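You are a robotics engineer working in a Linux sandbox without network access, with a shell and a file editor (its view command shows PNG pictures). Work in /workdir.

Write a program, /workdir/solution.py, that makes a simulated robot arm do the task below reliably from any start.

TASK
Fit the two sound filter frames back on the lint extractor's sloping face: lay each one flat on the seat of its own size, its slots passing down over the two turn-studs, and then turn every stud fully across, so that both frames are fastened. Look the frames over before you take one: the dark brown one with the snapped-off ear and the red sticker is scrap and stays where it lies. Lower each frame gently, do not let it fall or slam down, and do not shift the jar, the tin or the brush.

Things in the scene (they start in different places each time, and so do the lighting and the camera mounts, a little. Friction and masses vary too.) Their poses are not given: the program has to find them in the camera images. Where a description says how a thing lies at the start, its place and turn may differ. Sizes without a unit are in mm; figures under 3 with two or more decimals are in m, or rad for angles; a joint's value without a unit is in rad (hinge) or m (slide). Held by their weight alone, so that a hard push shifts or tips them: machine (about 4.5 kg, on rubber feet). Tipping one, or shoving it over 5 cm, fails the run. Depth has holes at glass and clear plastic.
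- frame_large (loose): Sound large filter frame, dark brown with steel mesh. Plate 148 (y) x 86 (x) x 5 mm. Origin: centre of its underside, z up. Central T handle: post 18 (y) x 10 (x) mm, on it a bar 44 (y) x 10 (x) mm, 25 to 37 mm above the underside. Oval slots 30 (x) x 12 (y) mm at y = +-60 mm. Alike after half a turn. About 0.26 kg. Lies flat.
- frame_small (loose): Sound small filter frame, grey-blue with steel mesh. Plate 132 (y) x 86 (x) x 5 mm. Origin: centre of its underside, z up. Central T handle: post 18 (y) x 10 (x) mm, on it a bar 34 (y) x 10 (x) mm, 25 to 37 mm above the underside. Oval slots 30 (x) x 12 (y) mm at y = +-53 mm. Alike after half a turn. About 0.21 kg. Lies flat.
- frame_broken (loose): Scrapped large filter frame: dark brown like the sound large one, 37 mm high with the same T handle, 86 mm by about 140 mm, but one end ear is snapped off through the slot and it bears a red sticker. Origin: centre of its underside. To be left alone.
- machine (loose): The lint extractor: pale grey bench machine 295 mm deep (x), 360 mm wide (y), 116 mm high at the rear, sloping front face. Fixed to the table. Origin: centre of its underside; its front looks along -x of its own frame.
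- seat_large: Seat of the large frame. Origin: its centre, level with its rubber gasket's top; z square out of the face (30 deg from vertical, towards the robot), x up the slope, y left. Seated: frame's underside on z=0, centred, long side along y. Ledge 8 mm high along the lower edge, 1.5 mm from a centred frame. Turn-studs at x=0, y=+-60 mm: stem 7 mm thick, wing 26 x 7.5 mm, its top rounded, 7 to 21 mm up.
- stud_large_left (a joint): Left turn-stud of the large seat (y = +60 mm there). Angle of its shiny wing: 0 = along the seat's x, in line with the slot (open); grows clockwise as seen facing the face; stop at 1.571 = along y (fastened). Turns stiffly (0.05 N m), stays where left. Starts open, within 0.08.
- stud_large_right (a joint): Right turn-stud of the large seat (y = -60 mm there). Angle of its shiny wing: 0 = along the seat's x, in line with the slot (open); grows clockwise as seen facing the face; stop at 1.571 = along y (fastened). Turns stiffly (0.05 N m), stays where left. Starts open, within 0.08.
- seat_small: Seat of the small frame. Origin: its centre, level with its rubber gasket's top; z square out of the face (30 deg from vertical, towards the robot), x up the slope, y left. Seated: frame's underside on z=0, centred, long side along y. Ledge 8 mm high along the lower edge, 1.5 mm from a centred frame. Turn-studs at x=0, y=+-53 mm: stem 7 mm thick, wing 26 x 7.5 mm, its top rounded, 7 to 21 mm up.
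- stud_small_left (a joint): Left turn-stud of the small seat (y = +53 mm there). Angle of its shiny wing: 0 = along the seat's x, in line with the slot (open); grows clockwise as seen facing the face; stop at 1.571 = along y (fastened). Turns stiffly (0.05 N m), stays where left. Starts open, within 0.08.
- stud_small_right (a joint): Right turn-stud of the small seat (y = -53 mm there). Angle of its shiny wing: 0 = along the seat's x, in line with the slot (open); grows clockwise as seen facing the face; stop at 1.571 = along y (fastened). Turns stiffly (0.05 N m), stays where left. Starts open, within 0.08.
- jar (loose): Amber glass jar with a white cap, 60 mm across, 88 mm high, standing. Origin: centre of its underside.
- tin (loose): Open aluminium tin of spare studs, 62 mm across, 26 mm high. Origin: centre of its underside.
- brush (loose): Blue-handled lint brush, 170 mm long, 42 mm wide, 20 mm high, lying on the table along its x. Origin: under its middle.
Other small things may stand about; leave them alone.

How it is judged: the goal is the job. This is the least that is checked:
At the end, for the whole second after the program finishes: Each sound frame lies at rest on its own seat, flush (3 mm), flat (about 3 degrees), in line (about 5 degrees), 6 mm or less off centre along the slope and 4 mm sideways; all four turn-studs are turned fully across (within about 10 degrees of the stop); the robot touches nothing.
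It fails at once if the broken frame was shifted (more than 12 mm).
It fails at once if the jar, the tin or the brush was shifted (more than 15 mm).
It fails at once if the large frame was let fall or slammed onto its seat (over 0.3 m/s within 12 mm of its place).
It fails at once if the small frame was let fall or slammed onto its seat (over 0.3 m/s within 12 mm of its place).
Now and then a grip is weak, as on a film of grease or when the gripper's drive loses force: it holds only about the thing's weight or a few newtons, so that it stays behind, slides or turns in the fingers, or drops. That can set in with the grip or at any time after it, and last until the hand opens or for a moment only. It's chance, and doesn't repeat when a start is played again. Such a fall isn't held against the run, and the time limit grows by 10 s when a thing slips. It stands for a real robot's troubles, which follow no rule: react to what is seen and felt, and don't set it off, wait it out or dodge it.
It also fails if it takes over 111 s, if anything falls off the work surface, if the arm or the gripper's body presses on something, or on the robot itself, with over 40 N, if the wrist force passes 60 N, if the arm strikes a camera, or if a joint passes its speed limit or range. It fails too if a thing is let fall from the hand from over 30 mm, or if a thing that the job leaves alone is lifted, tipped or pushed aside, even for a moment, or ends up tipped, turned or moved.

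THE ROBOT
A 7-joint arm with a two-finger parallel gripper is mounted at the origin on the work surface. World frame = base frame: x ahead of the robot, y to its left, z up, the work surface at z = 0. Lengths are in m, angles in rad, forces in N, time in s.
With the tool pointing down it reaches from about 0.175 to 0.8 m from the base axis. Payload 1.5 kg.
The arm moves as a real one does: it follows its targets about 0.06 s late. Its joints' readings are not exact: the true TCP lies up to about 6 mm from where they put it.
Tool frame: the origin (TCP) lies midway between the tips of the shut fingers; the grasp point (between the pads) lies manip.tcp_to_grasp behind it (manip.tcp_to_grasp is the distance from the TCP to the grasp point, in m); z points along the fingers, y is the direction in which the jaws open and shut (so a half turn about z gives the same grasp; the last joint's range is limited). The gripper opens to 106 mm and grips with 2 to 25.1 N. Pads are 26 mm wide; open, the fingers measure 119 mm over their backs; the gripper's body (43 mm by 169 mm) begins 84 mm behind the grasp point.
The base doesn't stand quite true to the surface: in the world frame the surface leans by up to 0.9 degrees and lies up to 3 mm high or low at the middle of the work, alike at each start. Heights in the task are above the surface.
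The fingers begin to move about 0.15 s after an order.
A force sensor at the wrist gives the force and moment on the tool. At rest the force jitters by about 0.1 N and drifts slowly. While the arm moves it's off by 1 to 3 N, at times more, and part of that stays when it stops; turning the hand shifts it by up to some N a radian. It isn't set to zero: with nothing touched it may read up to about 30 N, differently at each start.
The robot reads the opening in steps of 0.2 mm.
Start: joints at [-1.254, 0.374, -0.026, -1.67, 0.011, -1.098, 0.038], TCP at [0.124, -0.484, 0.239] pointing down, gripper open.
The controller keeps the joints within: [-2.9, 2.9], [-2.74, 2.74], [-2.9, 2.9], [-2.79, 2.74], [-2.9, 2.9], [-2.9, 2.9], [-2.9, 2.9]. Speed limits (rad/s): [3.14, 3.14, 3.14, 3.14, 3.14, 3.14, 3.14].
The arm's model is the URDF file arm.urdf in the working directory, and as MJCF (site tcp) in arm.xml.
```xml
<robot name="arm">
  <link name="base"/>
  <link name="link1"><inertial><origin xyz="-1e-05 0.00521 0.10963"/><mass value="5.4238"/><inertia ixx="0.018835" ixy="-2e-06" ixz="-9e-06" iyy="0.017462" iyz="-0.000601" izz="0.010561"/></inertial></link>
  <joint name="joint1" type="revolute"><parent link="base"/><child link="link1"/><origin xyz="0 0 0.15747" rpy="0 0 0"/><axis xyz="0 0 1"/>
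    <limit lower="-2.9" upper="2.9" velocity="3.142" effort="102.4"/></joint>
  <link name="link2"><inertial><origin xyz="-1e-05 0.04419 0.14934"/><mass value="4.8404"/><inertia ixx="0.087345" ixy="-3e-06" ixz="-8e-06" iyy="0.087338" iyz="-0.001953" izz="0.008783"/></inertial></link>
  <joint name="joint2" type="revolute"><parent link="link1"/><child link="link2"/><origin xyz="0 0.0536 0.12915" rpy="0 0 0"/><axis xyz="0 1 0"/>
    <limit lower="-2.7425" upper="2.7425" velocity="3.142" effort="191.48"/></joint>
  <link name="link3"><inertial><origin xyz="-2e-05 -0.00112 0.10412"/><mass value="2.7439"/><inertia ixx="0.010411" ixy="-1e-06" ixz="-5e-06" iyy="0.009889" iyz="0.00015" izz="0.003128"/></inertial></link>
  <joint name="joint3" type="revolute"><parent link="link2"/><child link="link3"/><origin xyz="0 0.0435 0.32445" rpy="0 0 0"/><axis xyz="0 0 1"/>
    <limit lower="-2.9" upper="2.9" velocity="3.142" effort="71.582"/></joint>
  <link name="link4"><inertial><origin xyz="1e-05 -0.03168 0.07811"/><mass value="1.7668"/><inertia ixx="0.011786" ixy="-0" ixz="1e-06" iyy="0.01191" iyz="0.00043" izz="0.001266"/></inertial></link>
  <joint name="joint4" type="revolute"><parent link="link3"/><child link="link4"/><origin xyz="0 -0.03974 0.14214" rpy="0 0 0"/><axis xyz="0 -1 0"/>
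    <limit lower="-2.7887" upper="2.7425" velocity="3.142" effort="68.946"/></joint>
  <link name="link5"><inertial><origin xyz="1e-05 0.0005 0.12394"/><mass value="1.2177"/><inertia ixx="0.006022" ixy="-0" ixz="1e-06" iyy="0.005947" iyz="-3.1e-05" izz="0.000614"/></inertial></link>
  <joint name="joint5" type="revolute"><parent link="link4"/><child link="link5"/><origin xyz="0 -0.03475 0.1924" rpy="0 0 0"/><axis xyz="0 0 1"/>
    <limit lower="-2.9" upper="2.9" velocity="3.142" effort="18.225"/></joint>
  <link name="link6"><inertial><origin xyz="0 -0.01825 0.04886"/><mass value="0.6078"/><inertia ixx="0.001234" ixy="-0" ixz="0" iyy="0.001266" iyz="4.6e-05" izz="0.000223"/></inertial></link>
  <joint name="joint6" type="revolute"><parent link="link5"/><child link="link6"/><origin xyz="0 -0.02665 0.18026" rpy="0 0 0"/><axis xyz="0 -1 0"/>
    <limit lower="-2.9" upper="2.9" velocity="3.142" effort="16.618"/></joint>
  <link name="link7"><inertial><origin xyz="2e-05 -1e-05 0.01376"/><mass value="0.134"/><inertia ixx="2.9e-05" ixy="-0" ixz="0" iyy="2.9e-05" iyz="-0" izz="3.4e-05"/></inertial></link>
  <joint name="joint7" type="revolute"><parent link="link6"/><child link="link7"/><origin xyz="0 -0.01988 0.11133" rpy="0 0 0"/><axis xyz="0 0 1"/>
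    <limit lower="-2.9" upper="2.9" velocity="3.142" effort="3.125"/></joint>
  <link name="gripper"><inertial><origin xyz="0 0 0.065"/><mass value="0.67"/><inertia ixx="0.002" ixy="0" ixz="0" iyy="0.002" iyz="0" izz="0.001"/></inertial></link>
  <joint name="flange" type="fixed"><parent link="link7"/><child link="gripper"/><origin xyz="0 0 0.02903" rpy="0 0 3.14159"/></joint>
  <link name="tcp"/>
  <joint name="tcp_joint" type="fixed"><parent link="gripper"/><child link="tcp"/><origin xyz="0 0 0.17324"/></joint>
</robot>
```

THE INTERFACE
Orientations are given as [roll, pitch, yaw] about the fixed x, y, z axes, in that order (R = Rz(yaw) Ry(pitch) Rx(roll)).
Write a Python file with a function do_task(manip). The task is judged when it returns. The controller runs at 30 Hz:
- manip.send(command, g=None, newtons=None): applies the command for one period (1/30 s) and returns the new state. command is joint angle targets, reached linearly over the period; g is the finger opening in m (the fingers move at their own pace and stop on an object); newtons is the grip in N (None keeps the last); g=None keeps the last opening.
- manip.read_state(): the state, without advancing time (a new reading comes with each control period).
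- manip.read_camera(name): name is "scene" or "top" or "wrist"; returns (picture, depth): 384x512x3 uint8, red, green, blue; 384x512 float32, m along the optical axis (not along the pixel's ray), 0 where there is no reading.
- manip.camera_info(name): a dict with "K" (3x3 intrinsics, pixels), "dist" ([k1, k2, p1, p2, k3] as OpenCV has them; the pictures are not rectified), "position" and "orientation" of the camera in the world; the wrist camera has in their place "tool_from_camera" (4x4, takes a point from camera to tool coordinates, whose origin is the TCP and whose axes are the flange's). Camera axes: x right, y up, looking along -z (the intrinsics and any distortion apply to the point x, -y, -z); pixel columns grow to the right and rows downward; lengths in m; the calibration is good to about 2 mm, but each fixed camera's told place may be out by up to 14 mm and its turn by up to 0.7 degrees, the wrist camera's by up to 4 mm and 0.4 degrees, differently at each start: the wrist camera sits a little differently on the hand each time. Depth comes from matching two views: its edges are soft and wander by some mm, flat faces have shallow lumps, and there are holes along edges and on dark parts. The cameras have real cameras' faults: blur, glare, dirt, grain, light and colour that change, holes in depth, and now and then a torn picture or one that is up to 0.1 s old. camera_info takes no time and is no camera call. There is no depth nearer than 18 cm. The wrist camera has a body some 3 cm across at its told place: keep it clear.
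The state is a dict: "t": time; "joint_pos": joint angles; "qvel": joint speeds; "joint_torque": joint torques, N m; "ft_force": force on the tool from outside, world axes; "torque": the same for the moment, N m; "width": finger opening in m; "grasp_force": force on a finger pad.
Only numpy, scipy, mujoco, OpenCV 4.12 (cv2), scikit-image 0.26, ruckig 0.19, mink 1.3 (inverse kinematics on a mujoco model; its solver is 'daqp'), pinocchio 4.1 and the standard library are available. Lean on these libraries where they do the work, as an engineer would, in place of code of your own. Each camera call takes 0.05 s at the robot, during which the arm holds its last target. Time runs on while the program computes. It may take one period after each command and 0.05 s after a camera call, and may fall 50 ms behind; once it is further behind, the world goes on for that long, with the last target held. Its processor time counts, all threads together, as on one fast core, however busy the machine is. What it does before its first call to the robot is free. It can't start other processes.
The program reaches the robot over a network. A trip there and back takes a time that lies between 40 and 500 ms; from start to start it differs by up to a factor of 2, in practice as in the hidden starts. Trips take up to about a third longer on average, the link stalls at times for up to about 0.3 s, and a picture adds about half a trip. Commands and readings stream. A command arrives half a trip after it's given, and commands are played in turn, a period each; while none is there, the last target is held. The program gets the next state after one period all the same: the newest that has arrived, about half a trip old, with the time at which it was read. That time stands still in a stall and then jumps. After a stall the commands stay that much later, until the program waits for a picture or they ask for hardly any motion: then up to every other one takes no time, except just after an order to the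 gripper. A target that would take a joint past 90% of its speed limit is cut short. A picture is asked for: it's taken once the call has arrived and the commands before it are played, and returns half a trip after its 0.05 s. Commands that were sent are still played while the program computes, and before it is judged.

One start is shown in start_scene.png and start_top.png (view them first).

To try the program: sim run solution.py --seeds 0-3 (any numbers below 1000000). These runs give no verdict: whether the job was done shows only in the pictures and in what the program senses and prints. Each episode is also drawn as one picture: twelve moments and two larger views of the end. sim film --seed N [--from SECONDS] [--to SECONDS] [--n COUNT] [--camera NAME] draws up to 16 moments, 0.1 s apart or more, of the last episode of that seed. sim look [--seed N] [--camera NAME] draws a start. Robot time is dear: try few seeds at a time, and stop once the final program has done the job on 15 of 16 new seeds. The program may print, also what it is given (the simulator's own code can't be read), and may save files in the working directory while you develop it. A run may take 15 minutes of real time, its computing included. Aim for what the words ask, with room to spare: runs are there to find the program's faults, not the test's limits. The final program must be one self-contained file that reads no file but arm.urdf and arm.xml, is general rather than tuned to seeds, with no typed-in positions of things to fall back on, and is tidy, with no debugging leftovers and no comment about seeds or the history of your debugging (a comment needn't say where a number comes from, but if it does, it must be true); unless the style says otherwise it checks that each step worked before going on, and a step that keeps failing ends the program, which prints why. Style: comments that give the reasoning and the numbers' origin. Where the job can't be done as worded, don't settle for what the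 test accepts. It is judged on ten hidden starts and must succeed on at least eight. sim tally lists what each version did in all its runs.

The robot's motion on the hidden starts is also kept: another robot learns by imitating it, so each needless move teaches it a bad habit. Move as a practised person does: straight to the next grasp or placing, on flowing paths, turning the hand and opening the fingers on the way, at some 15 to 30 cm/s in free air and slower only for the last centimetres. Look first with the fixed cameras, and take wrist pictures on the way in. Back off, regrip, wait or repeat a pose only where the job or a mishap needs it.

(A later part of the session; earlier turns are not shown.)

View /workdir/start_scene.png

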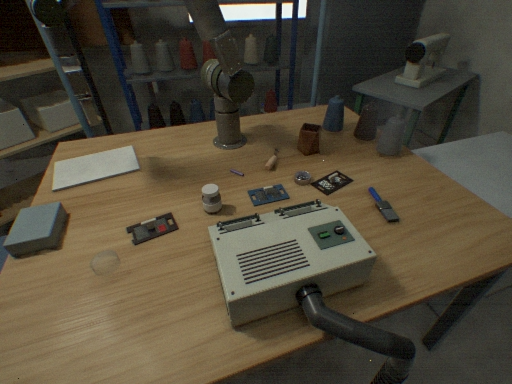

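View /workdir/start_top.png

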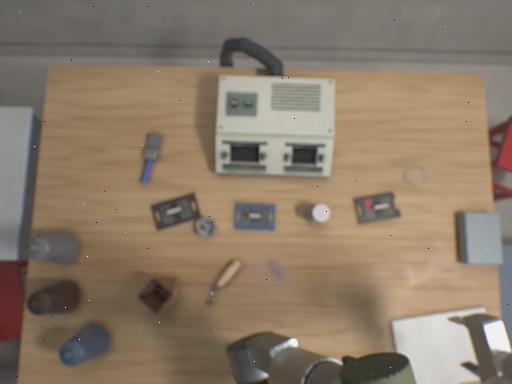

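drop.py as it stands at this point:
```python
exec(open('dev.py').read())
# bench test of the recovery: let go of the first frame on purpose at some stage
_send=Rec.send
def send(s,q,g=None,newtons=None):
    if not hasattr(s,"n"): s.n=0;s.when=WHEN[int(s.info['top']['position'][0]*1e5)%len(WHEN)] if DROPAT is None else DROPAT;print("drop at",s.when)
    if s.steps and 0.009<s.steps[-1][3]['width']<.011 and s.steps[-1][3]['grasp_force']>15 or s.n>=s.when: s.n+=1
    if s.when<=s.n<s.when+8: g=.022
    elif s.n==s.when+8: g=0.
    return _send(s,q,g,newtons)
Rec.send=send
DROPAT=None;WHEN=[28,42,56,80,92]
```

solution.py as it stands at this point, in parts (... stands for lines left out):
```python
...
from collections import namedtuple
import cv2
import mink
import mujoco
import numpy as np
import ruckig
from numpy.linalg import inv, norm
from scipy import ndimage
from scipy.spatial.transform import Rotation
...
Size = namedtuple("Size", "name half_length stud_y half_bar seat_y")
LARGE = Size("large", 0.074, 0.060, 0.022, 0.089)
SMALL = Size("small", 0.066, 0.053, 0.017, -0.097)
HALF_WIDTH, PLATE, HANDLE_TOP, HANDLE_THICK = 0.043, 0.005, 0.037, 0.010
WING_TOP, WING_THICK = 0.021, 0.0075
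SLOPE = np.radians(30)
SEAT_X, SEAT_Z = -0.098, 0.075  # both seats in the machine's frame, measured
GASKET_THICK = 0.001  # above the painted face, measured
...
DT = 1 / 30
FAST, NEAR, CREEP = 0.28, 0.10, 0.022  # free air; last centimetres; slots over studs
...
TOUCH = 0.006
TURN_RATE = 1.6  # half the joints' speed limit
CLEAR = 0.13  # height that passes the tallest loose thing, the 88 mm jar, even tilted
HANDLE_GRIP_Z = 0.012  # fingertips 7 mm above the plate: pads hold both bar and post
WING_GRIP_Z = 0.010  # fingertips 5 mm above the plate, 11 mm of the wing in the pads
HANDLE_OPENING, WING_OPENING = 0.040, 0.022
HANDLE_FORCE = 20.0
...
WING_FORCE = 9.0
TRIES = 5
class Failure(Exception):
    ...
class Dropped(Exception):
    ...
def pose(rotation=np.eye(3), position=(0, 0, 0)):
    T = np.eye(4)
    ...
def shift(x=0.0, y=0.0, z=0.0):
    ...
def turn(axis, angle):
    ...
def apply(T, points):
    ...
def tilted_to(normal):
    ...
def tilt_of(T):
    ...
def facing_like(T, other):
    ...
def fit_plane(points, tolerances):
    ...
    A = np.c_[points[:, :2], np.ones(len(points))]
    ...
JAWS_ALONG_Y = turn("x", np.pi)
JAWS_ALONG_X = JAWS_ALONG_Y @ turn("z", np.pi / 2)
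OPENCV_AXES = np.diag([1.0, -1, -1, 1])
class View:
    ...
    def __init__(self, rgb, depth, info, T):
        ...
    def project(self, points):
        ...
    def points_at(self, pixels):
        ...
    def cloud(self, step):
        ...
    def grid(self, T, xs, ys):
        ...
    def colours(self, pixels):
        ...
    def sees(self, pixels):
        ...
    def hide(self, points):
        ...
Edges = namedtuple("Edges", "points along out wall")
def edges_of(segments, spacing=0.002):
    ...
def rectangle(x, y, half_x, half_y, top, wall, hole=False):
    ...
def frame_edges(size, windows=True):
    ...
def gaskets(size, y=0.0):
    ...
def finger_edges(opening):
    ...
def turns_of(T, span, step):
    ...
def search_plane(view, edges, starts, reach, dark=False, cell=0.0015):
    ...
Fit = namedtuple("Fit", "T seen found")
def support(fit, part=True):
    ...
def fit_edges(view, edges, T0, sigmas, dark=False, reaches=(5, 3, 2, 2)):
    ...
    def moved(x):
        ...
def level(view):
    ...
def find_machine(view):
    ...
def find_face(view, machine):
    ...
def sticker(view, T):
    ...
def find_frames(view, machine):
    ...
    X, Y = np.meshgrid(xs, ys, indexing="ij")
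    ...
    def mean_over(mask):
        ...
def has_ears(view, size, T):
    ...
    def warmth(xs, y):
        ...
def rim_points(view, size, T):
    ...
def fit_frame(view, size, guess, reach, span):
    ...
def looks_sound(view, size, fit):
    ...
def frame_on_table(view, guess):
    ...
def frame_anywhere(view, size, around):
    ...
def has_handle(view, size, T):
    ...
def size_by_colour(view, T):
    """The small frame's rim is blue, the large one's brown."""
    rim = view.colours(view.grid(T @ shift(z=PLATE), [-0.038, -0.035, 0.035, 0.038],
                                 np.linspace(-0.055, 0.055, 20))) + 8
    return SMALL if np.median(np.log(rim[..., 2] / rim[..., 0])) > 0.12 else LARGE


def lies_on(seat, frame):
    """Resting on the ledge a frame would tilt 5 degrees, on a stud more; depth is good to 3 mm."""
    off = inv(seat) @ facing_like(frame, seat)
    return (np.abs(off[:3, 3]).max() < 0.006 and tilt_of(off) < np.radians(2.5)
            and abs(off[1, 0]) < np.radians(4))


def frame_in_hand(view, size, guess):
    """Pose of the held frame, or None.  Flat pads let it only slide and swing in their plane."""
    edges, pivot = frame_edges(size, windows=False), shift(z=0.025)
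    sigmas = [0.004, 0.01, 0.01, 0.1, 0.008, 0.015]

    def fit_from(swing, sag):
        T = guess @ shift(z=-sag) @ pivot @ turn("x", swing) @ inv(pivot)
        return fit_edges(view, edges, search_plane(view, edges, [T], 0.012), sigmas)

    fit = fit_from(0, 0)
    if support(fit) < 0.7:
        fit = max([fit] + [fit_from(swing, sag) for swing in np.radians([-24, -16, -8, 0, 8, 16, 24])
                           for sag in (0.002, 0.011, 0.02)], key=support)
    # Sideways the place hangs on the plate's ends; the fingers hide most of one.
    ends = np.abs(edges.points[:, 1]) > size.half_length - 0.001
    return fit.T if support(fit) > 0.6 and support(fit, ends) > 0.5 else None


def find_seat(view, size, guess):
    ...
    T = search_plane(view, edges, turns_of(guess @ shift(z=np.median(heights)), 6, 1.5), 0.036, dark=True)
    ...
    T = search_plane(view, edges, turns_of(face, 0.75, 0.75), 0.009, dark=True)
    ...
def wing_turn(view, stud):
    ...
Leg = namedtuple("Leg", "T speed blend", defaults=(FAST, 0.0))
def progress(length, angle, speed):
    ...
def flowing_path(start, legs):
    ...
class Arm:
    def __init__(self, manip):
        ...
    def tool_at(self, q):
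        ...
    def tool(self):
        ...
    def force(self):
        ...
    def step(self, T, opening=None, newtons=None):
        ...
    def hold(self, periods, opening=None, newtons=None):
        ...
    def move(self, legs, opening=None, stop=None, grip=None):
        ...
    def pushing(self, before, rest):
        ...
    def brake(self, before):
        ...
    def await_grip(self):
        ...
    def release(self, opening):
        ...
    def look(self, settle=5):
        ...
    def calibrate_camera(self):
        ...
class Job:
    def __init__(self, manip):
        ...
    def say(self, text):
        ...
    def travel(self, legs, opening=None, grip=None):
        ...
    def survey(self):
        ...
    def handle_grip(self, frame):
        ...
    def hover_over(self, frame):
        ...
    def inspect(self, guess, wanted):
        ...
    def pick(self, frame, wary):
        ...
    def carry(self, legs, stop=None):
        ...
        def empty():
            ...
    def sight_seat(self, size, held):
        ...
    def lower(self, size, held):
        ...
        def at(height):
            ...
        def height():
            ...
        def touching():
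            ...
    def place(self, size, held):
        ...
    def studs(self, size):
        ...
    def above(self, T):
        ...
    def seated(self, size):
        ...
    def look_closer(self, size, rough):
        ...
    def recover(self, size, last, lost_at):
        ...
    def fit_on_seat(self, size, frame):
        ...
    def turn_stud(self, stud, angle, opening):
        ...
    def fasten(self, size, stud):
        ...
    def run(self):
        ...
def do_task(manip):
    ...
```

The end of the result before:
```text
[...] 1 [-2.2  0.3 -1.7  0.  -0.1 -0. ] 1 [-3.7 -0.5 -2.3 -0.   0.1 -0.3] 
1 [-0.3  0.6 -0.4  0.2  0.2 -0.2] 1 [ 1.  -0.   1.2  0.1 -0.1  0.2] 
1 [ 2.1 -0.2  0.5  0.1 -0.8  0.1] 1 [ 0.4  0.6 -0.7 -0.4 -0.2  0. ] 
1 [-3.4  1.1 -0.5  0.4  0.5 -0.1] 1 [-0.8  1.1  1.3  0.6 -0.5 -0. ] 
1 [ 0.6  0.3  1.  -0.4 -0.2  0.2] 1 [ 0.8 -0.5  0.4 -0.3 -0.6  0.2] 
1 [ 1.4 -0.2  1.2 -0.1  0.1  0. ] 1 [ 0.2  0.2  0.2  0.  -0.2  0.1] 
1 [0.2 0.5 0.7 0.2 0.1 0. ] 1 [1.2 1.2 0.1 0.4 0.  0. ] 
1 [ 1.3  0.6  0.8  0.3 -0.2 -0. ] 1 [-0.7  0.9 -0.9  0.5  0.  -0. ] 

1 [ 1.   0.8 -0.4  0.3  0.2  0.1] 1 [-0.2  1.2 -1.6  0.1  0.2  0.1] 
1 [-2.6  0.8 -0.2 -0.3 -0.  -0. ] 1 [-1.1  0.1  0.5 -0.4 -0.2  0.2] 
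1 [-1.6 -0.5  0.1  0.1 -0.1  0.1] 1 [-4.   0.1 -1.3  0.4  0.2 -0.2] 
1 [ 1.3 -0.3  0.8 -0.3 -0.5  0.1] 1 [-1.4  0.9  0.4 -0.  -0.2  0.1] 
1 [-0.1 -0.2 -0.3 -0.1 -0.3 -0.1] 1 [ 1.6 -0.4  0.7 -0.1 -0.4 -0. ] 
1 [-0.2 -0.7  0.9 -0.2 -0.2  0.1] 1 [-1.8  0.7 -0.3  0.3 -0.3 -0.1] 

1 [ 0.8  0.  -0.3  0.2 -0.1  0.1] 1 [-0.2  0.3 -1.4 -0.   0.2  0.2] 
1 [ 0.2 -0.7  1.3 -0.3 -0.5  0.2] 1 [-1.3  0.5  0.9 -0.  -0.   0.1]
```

```bash
cd /workdir; python - <<'E'
exec(open('ed.py').read())
between("def lies_on","def frame_in_hand",'''def lies_on(seat, frame):
    """Whether a frame is down over the studs, which then leave it only 2 mm of play.

    On the ledge it would tilt 5 degrees, on a stud more.  The other bounds allow
    for depth (good to 3 mm) and for the ledge being taken for the frame's edge.
    """
    off = inv(seat) @ facing_like(frame, seat)
    return (np.all(np.abs(off[:3, 3]) < [0.008, 0.008, 0.005]) and tilt_of(off) < np.radians(2.5)
            and abs(off[1, 0]) < np.radians(4))


''')
done()
E
sim run drop.py --seeds 15 | grep -v picture; sed -i 's/DROPAT=None/DROPAT=68/' drop.py; sim run drop.py --seeds 18-20| grep -v picture
```

```bash
cd /workdir; sed -n '/^# ------------------------------------------------------------------- the job/,$p' solution.py; awk 'length>112' solution.py
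```

```text
seed 15: ran (49.58 s, 1.9 s of it while the program computed)
  peaks (forces smoothed over 0.04 s; joint_speed as a share of its limit): {'wrist_N': 9.94, 'joint_speed': 0.71}
  printed:
    drop at 28
      7.7 s  the large frame is not in the fingers
     18.7 s  large frame stopped 0.6 mm above its seat
     24.1 s  stud turned, jaws at 7.7 mm
     28.4 s  stud turned, jaws at 8.1 mm
     28.4 s  large frame seated and fastened
     37.8 s  small frame stopped 0.6 mm above its seat
     43.2 s  stud turned, jaws at 8.1 mm
     47.5 s  stud turned, jaws at 7.7 mm
     47.5 s  small frame seated and fastened
    log data/r_33185.pkl
1 run
seed 18: ran (56.23 s, 2.21 s of it while the program computed)
  peaks (forces smoothed over 0.04 s; joint_speed as a share of its limit): {'wrist_N': 17.2, 'joint_speed': 0.8}
  printed:
    drop at 68
      5.8 s  the large frame is not in the fingers
     11.3 s  the large frame is not in the fingers
     23.7 s  large frame stopped 0.8 mm above its seat
     29.3 s  stud turned, jaws at 8.1 mm
     33.7 s  stud turned, jaws at 8.1 mm
     33.7 s  large frame seated and fastened
     44.1 s  small frame stopped -0.4 mm above its seat
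     49.7 s  stud turned, jaws at 8.1 mm
     54.1 s  stud turned, jaws at 8.1 mm
     54.1 s  small frame seated and fastened
    log data/r_34283.pkl
seed 19: ran (53.6 s, 2.02 s of it while the program computed)
  peaks (forces smoothed over 0.04 s; joint_speed as a share of its limit): {'wrist_N': 11.97, 'joint_speed': 0.76}
  printed:
    drop at 68
      7.8 s  the small frame is not in the fingers
     18.4 s  small frame stopped -0.7 mm above its seat
     23.9 s  stud turned, jaws at 8.1 mm
     28.2 s  stud turned, jaws at 8.1 mm
     28.2 s  small frame seated and fastened
     33.5 s  the large frame is not in the fingers
     41.7 s  large frame stopped -0.1 mm above its seat
     47.2 s  stud turned, jaws at 8.1 mm
     51.5 s  stud turned, jaws at 8.1 mm
     51.5 s  large frame seated and fastened
    log data/r_35751.pkl
seed 20: stopped at 13.70 s: the force at the wrist passed 60 N (13.7 s, 1.57 s of it while the program computed)
  peaks (forces smoothed over 0.04 s; joint_speed as a share of its limit): {'wrist_N': 60.33, 'joint_speed': 0.74}
  printed:
    drop at 68
      8.2 s  the small frame is not in the fingers
    log data/r_35265.pkl
3 run
```

```text
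# ------------------------------------------------------------------- the job

class Job:
    def __init__(self, manip):
        self.arm = Arm(manip)
        self.manip = manip
        self.seats = {}
        self.way_out = []  # legs that take the hand clear of what it last worked on

    def say(self, text):
        print(f"{self.arm.state['t']:5.1f} s  {text}")

    def travel(self, legs, opening=None, grip=None):
        """Move with an empty hand, flowing on from the last step's way out."""
        legs, self.way_out = self.way_out + legs, []
        if not self.arm.move(legs, opening, grip=grip):
            self.arm.move([Leg(self.arm.target @ shift(z=-0.02), NEAR)])
            raise Failure("the hand ran into something")

    def survey(self):
        """Find the machine and the frames; returns the frames' rough poses, the scrap one last."""
        info = self.manip.camera_info("top")
        T = pose(Rotation.from_euler("xyz", info["orientation"]).as_matrix(), info["position"])
        for attempt in range(TRIES):
            view = View(*self.manip.read_camera("top"), info, T @ OPENCV_AXES)
            level(view)
            machine = find_machine(view)
            frames = [] if machine is None else find_frames(view, machine)
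            if len(frames) == 3 or (len(frames) == 2 and attempt == TRIES - 1):
                break
        else:
            raise Failure("the top camera does not show the machine and the frames")
        face = find_face(view, machine)
        self.seats = {size: face @ shift(y=size.seat_y) for size in (LARGE, SMALL)}
        frames.sort(key=lambda T: sticker(view, T))
        return sorted(frames[:2], key=lambda T: norm(T[:2, 3] - self.arm.target[:2, 3])) + frames[2:]

    def handle_grip(self, frame):
        """The frame (or its half turn) and the hand's pose in it for a grip across the bar.

        Of the two equal grips, take the one that keeps the last joint well inside
        its range, and of those the one that needs less turning.
        """
        frame = facing_like(frame, self.seats[LARGE])
        options = []
        for half_turn in (0, np.pi):
            grip = shift(z=HANDLE_GRIP_Z) @ JAWS_ALONG_X @ turn("z", half_turn)
            T = frame @ grip
            # With the hand down, joint 7 is the base's bearing less the hand's heading.
            joint7 = (np.arctan2(T[1, 3], T[0, 3]) - np.arctan2(T[1, 0], T[0, 0]) + np.pi) % (2 * np.pi) - np.pi
            options.append((abs(joint7) > 2.55, abs(joint7 - self.arm.q[6]), half_turn, grip))
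        return frame, min(options)[-1]

    def hover_over(self, frame):
        """Bring the open hand above a handle, 15 mm back so that the fingers do not hide the plate."""
        frame, grip = self.handle_grip(frame)
        self.travel([Leg(frame @ shift(z=CLEAR - HANDLE_GRIP_Z) @ grip @ shift(x=-0.015))], HANDLE_OPENING)

    def inspect(self, guess, wanted):
        """Look a frame over from above; returns (size, pose), or None if it is not a wanted one."""
        self.hover_over(guess)
        for attempt in range(3):
            view = self.arm.look(0 if attempt else 4)
            found = frame_on_table(view, guess)
            if found and found[0] in wanted:
                return found
        for size in wanted:  # it may have been knocked aside by a frame that fell
            rough = frame_anywhere(view, size, guess[:3, 3])
            frame = None if rough is None else self.look_closer(size, rough)
            if frame is not None:
                return size, frame
        return None

    def pick(self, frame, wary):
        """Grip the handle; returns the frame's pose in the tool frame.

        A frame that has fallen may lie loosely on something: the hand then
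        feels its way over the last 15 mm and grips wherever it touches.
        """
        arm = self.arm
        frame = facing_like(frame, self.seats[LARGE])
        grip = shift(z=HANDLE_GRIP_Z) @ JAWS_ALONG_X
        if (frame @ grip)[:3, 0] @ arm.target[:3, 0] < 0:
            grip = grip @ turn("z", np.pi)
        over = Leg(frame @ shift(z=0.05) @ grip, FAST, 0.02)
        if wary:
            rest = arm.force()
            self.travel([over, Leg(frame @ shift(z=0.015) @ grip, NEAR)], HANDLE_OPENING)
            if not arm.move([Leg(frame @ grip, CREEP)], stop=lambda: norm(arm.force() - rest) > 7):
                arm.step(arm.tool() @ shift(z=-0.002))
            arm.hold(1, 0.0, HANDLE_FORCE)
        else:
            self.travel([over, Leg(frame @ grip, NEAR)], HANDLE_OPENING, HANDLE_FORCE)
        if abs(arm.await_grip() - HANDLE_THICK) > 0.003:
            raise Dropped
        return inv(grip)

    def carry(self, legs, stop=None):
        """Move with a frame in the hand; the jaws snap shut if it falls out."""
        def empty():
            return self.arm.state["width"] < HANDLE_THICK / 2

        done = self.arm.move(legs, stop=lambda: empty() or (stop is not None and stop()))
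        if empty():
            raise Dropped
        return done

    def sight_seat(self, size, held):
        """Measure the held frame and its seat in one picture; returns the new held pose."""
        arm = self.arm
        for attempt in range(TRIES):
            if attempt == 2:  # not just a bad picture: get out of the glare, and see more
                self.carry([Leg(shift(*self.seats[size][:3, :3] @ [-0.015, 0, 0.025]) @ arm.target)])
            view = arm.look(0 if attempt % 2 else 9)  # the arm sways by 1 mm for 0.3 s
            if arm.state["width"] < HANDLE_THICK / 2:
                raise Dropped
            frame = frame_in_hand(view, size, arm.tool() @ held)
            if frame is None:
                continue
            view.hide(apply(frame, frame_edges(size).points))
            seat = find_seat(view, size, self.seats[size])
            if seat is not None:
                for other in self.seats:
                    self.seats[other] = seat @ shift(y=other.seat_y - size.seat_y)
                return inv(arm.tool()) @ frame
        raise Failure(f"cannot make out the {size.name} frame in the hand and its seat")

    def lower(self, size, held):
        """Lower the frame over the studs until it is felt to land; False if it catches."""
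        arm = self.arm
        # 0.3 mm up the slope: halfway between the ledge (1.5 mm) and the slots' ends (2 mm).
        seat = self.seats[size] @ shift(x=0.0003)
        free = []

        def at(height):
            return seat @ shift(z=height) @ inv(held)

        def height():
            return (inv(seat) @ arm.tool() @ held)[2, 3]

        def touching():
            # The sensor's zero wanders with the motion, so it is taken just above the studs.
            push = arm.force() @ seat[:3, 2]
            if height() > WING_TOP + 0.002:
                free.append(push)
                return False
            # 3 N is the frame's weight and a little more.  Higher up a false alarm
            # would mean a fall, so there it takes twice the sensor's error in motion.
            return push - np.median(free[-5:]) > (3.0 if height() < 0.001 else 6.0)

        self.carry([Leg(at(0.05), FAST, 0.03), Leg(at(WING_TOP + 0.008), NEAR, 0.002),
                    Leg(at(0.002), CREEP, 0.0005), Leg(at(-0.004), TOUCH)], touching)
        landed = height()
        self.say(f"{size.name} frame stopped {landed * 1000:.1f} mm above its seat")
        arm.step(at(landed))  # take back what was sent while the news was under way
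        return landed < 0.0045  # the ledge is 8 mm high, the seat's height known to about 2 mm

    def place(self, size, held):
        """Lift a gripped frame, carry it to its seat, lower it there and let go."""
        arm = self.arm
        # Straight up until clear of the neighbours, or off the studs if it lies on them.
        frame = arm.target @ held
        rise = max(CLEAR - frame[2, 3], 0.045)
        legs = [Leg(frame @ shift(z=rise) @ inv(held), FAST, 0.4 * rise)]
        for _ in range(TRIES):
            # A point on the way in, with the frame still at CLEAR, from which the camera
            # sees the upper gasket past the frame's side and both gaskets past its end.
            lookout = self.seats[size] @ shift(-0.058, 0, 0.092) @ inv(held) @ shift(x=-0.03)
            if not self.carry(legs + [Leg(lookout)]):
                raise Failure(f"the {size.name} frame ran into something on the way")
            held = self.sight_seat(size, held)
            if self.lower(size, held):
                arm.release(HANDLE_OPENING)
                self.way_out = [Leg(self.above(arm.target), FAST, 0.012)]
                return
            legs = [Leg(self.seats[size] @ shift(z=0.05) @ inv(held), NEAR, 0.015)]
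        raise Failure(f"the {size.name} frame keeps catching on the studs")

    def studs(self, size):
        """The seat's two studs, the one nearer the other seat last."""
        outward = np.sign(size.seat_y)
        return [self.seats[size] @ shift(y=s * outward * size.stud_y) for s in (1, -1)]

    def above(self, T):
        """The pose T raised along the face's normal until the fingertips clear the handle."""
        seat = self.seats[LARGE]
        return shift(*seat[:3, 2] * (HANDLE_TOP + 0.02 - (inv(seat) @ T)[2, 3])) @ T

    def seated(self, size):
        """Whether the wrist camera shows the frame lying flush on its seat."""
        seat = self.seats[size]
        for attempt in range(2):
            view = self.arm.look(0 if attempt else 4)
            fit = fit_frame(view, size, seat, 0.008, 0)
            # Glare can rob the handle of its depth; the outline then has to be clear.
            there = has_handle(view, size, seat) or (support(fit) > 0.6 and (inv(seat) @ fit.T)[2, 3] > -0.003)
            if there and lies_on(seat, fit.T):
                return True
        return False

    def look_closer(self, size, rough):
        """Measure a roughly known frame from above its handle; None if it is not there."""
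        self.hover_over(rough)
        view = self.arm.look()
        fit = fit_frame(view, size, rough, 0.02, 9)
        return fit.T if looks_sound(view, size, fit) and has_handle(view, size, fit.T) else None

    def recover(self, size, last, lost_at):
        """Find a frame, last seen lying at `last`, that fell or lies askew near a point."""
        arm = self.arm
        arm.release(HANDLE_OPENING)
        if arm.target[2, 3] < CLEAR + 0.03 and norm(arm.target[:2, 3] - last[:2, 3]) > 0.03:
            self.way_out = [Leg(arm.target @ shift(z=-0.04), FAST, 0.015)]
        if norm(lost_at[:2] - last[:2, 3]) < 0.03:  # it most likely just stayed behind
            frame = self.look_closer(size, last)
            if frame is not None:
                return frame
        _, grip = self.handle_grip(shift(*lost_at[:2]))
        # From 0.2 m the camera covers some 0.4 m of table; the second look is wider still.
        for height, back in ((0.2, 0.0), (0.3, 0.04)):
            self.travel([Leg(shift(*lost_at[:2], height) @ grip @ shift(x=-back))], HANDLE_OPENING)
            for attempt in range(2):
                rough = frame_anywhere(arm.look(0 if attempt else 5), size, lost_at)
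                if rough is not None:
                    frame = self.look_closer(size, rough)
                    return rough if frame is None else frame
        raise Failure(f"the {size.name} frame is lost, or lies with its handle down")

    def fit_on_seat(self, size, frame):
        """Bring one frame to its seat, however often it slips; ends above the first stud."""
        wary = False
        for _ in range(TRIES):
            try:
                if not lies_on(self.seats[size], frame):  # one that slipped may have landed right
                    self.place(size, self.pick(frame, wary))
                self.travel([Leg(self.above(self.studs(size)[0] @ JAWS_ALONG_Y))], WING_OPENING)
                if self.seated(size):
                    return
                self.say(f"the {size.name} frame is not flush on its seat")
                lost_at = self.seats[size][:3, 3]
            except Dropped:
                self.say(f"the {size.name} frame is not in the fingers")
                lost_at = self.arm.tool()[:3, 3]
            frame = self.recover(size, frame, lost_at)
            wary = frame[2, 3] > 0.015 or tilt_of(frame) > np.radians(3)
        raise Failure(f"could not seat the {size.name} frame in {TRIES} tries")

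    def turn_stud(self, stud, angle, opening):
        """Turn a wing from the given angle to its stop; returns whether it kept up with the jaws."""
        arm = self.arm
        # The hand's z points into the face, so a positive turn about it is clockwise.
        grip = stud @ shift(z=WING_GRIP_Z) @ JAWS_ALONG_Y
        start = grip @ turn("z", angle)
        legs = [] if np.allclose(arm.target, self.above(start)) else [Leg(self.above(start), FAST, 0.012)]
        self.travel(legs + [Leg(start, NEAR)], opening, WING_FORCE)
        # 2 degrees past the stop make up for the error in the seat's measured turn.
        turned = (arm.await_grip() > WING_THICK / 2
                  and arm.move([Leg(grip @ turn("z", np.pi / 2 + np.radians(2)))]))
        width = arm.release(opening)
        self.say(f"stud {'turned' if turned else 'missed'}, jaws at {width * 1000:.1f} mm")
        self.way_out = [Leg(self.above(arm.target), FAST, 0.018)]
        # A 26 mm wing that lags the jaws by 5 degrees wedges them 2 mm wider than itself.
        return turned and abs(width - WING_THICK) < 0.002

    def fasten(self, size, stud):
        """Turn one stud across; if it did not follow, look how it stands and take it again."""
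        angle, opening = 0.0, WING_OPENING
        for _ in range(TRIES):
            if self.turn_stud(stud, angle, opening):
                return
            opening = 0.032  # passes over the wing however it stands
            self.travel([Leg(self.above(stud @ JAWS_ALONG_Y @ turn("z", np.pi / 4)))], opening)
            angle = wing_turn(self.arm.look(), stud)
            if angle is None:
                angle = np.pi / 4  # from here the closing jaws square up any wing
        raise Failure(f"a stud of the {size.name} seat does not turn across")

    def run(self):
        candidates = self.survey()
        self.arm.calibrate_camera()
        wanted = [LARGE, SMALL]
        for guess in candidates:
            found = self.inspect(guess, wanted)
            if found is None:
                self.say("this is not a sound frame; leaving it")
                continue
            size, frame = found
            self.fit_on_seat(size, frame)
            for stud in self.studs(size):
                self.fasten(size, stud)
            self.say(f"{size.name} frame seated and fastened")
            wanted.remove(size)
            if not wanted:
                return self.travel([])
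        raise Failure("found no sound " + " or ".join(size.name for size in wanted) + " frame")


def do_task(manip):
    try:
        Job(manip).run()
    except Failure as why:
        print("Giving up:", why)
            segments += rectangle(0, s * (outer + inner) / 2, 0.030, (outer - inner) / 2, PLATE, 0.002, hole=True)
```

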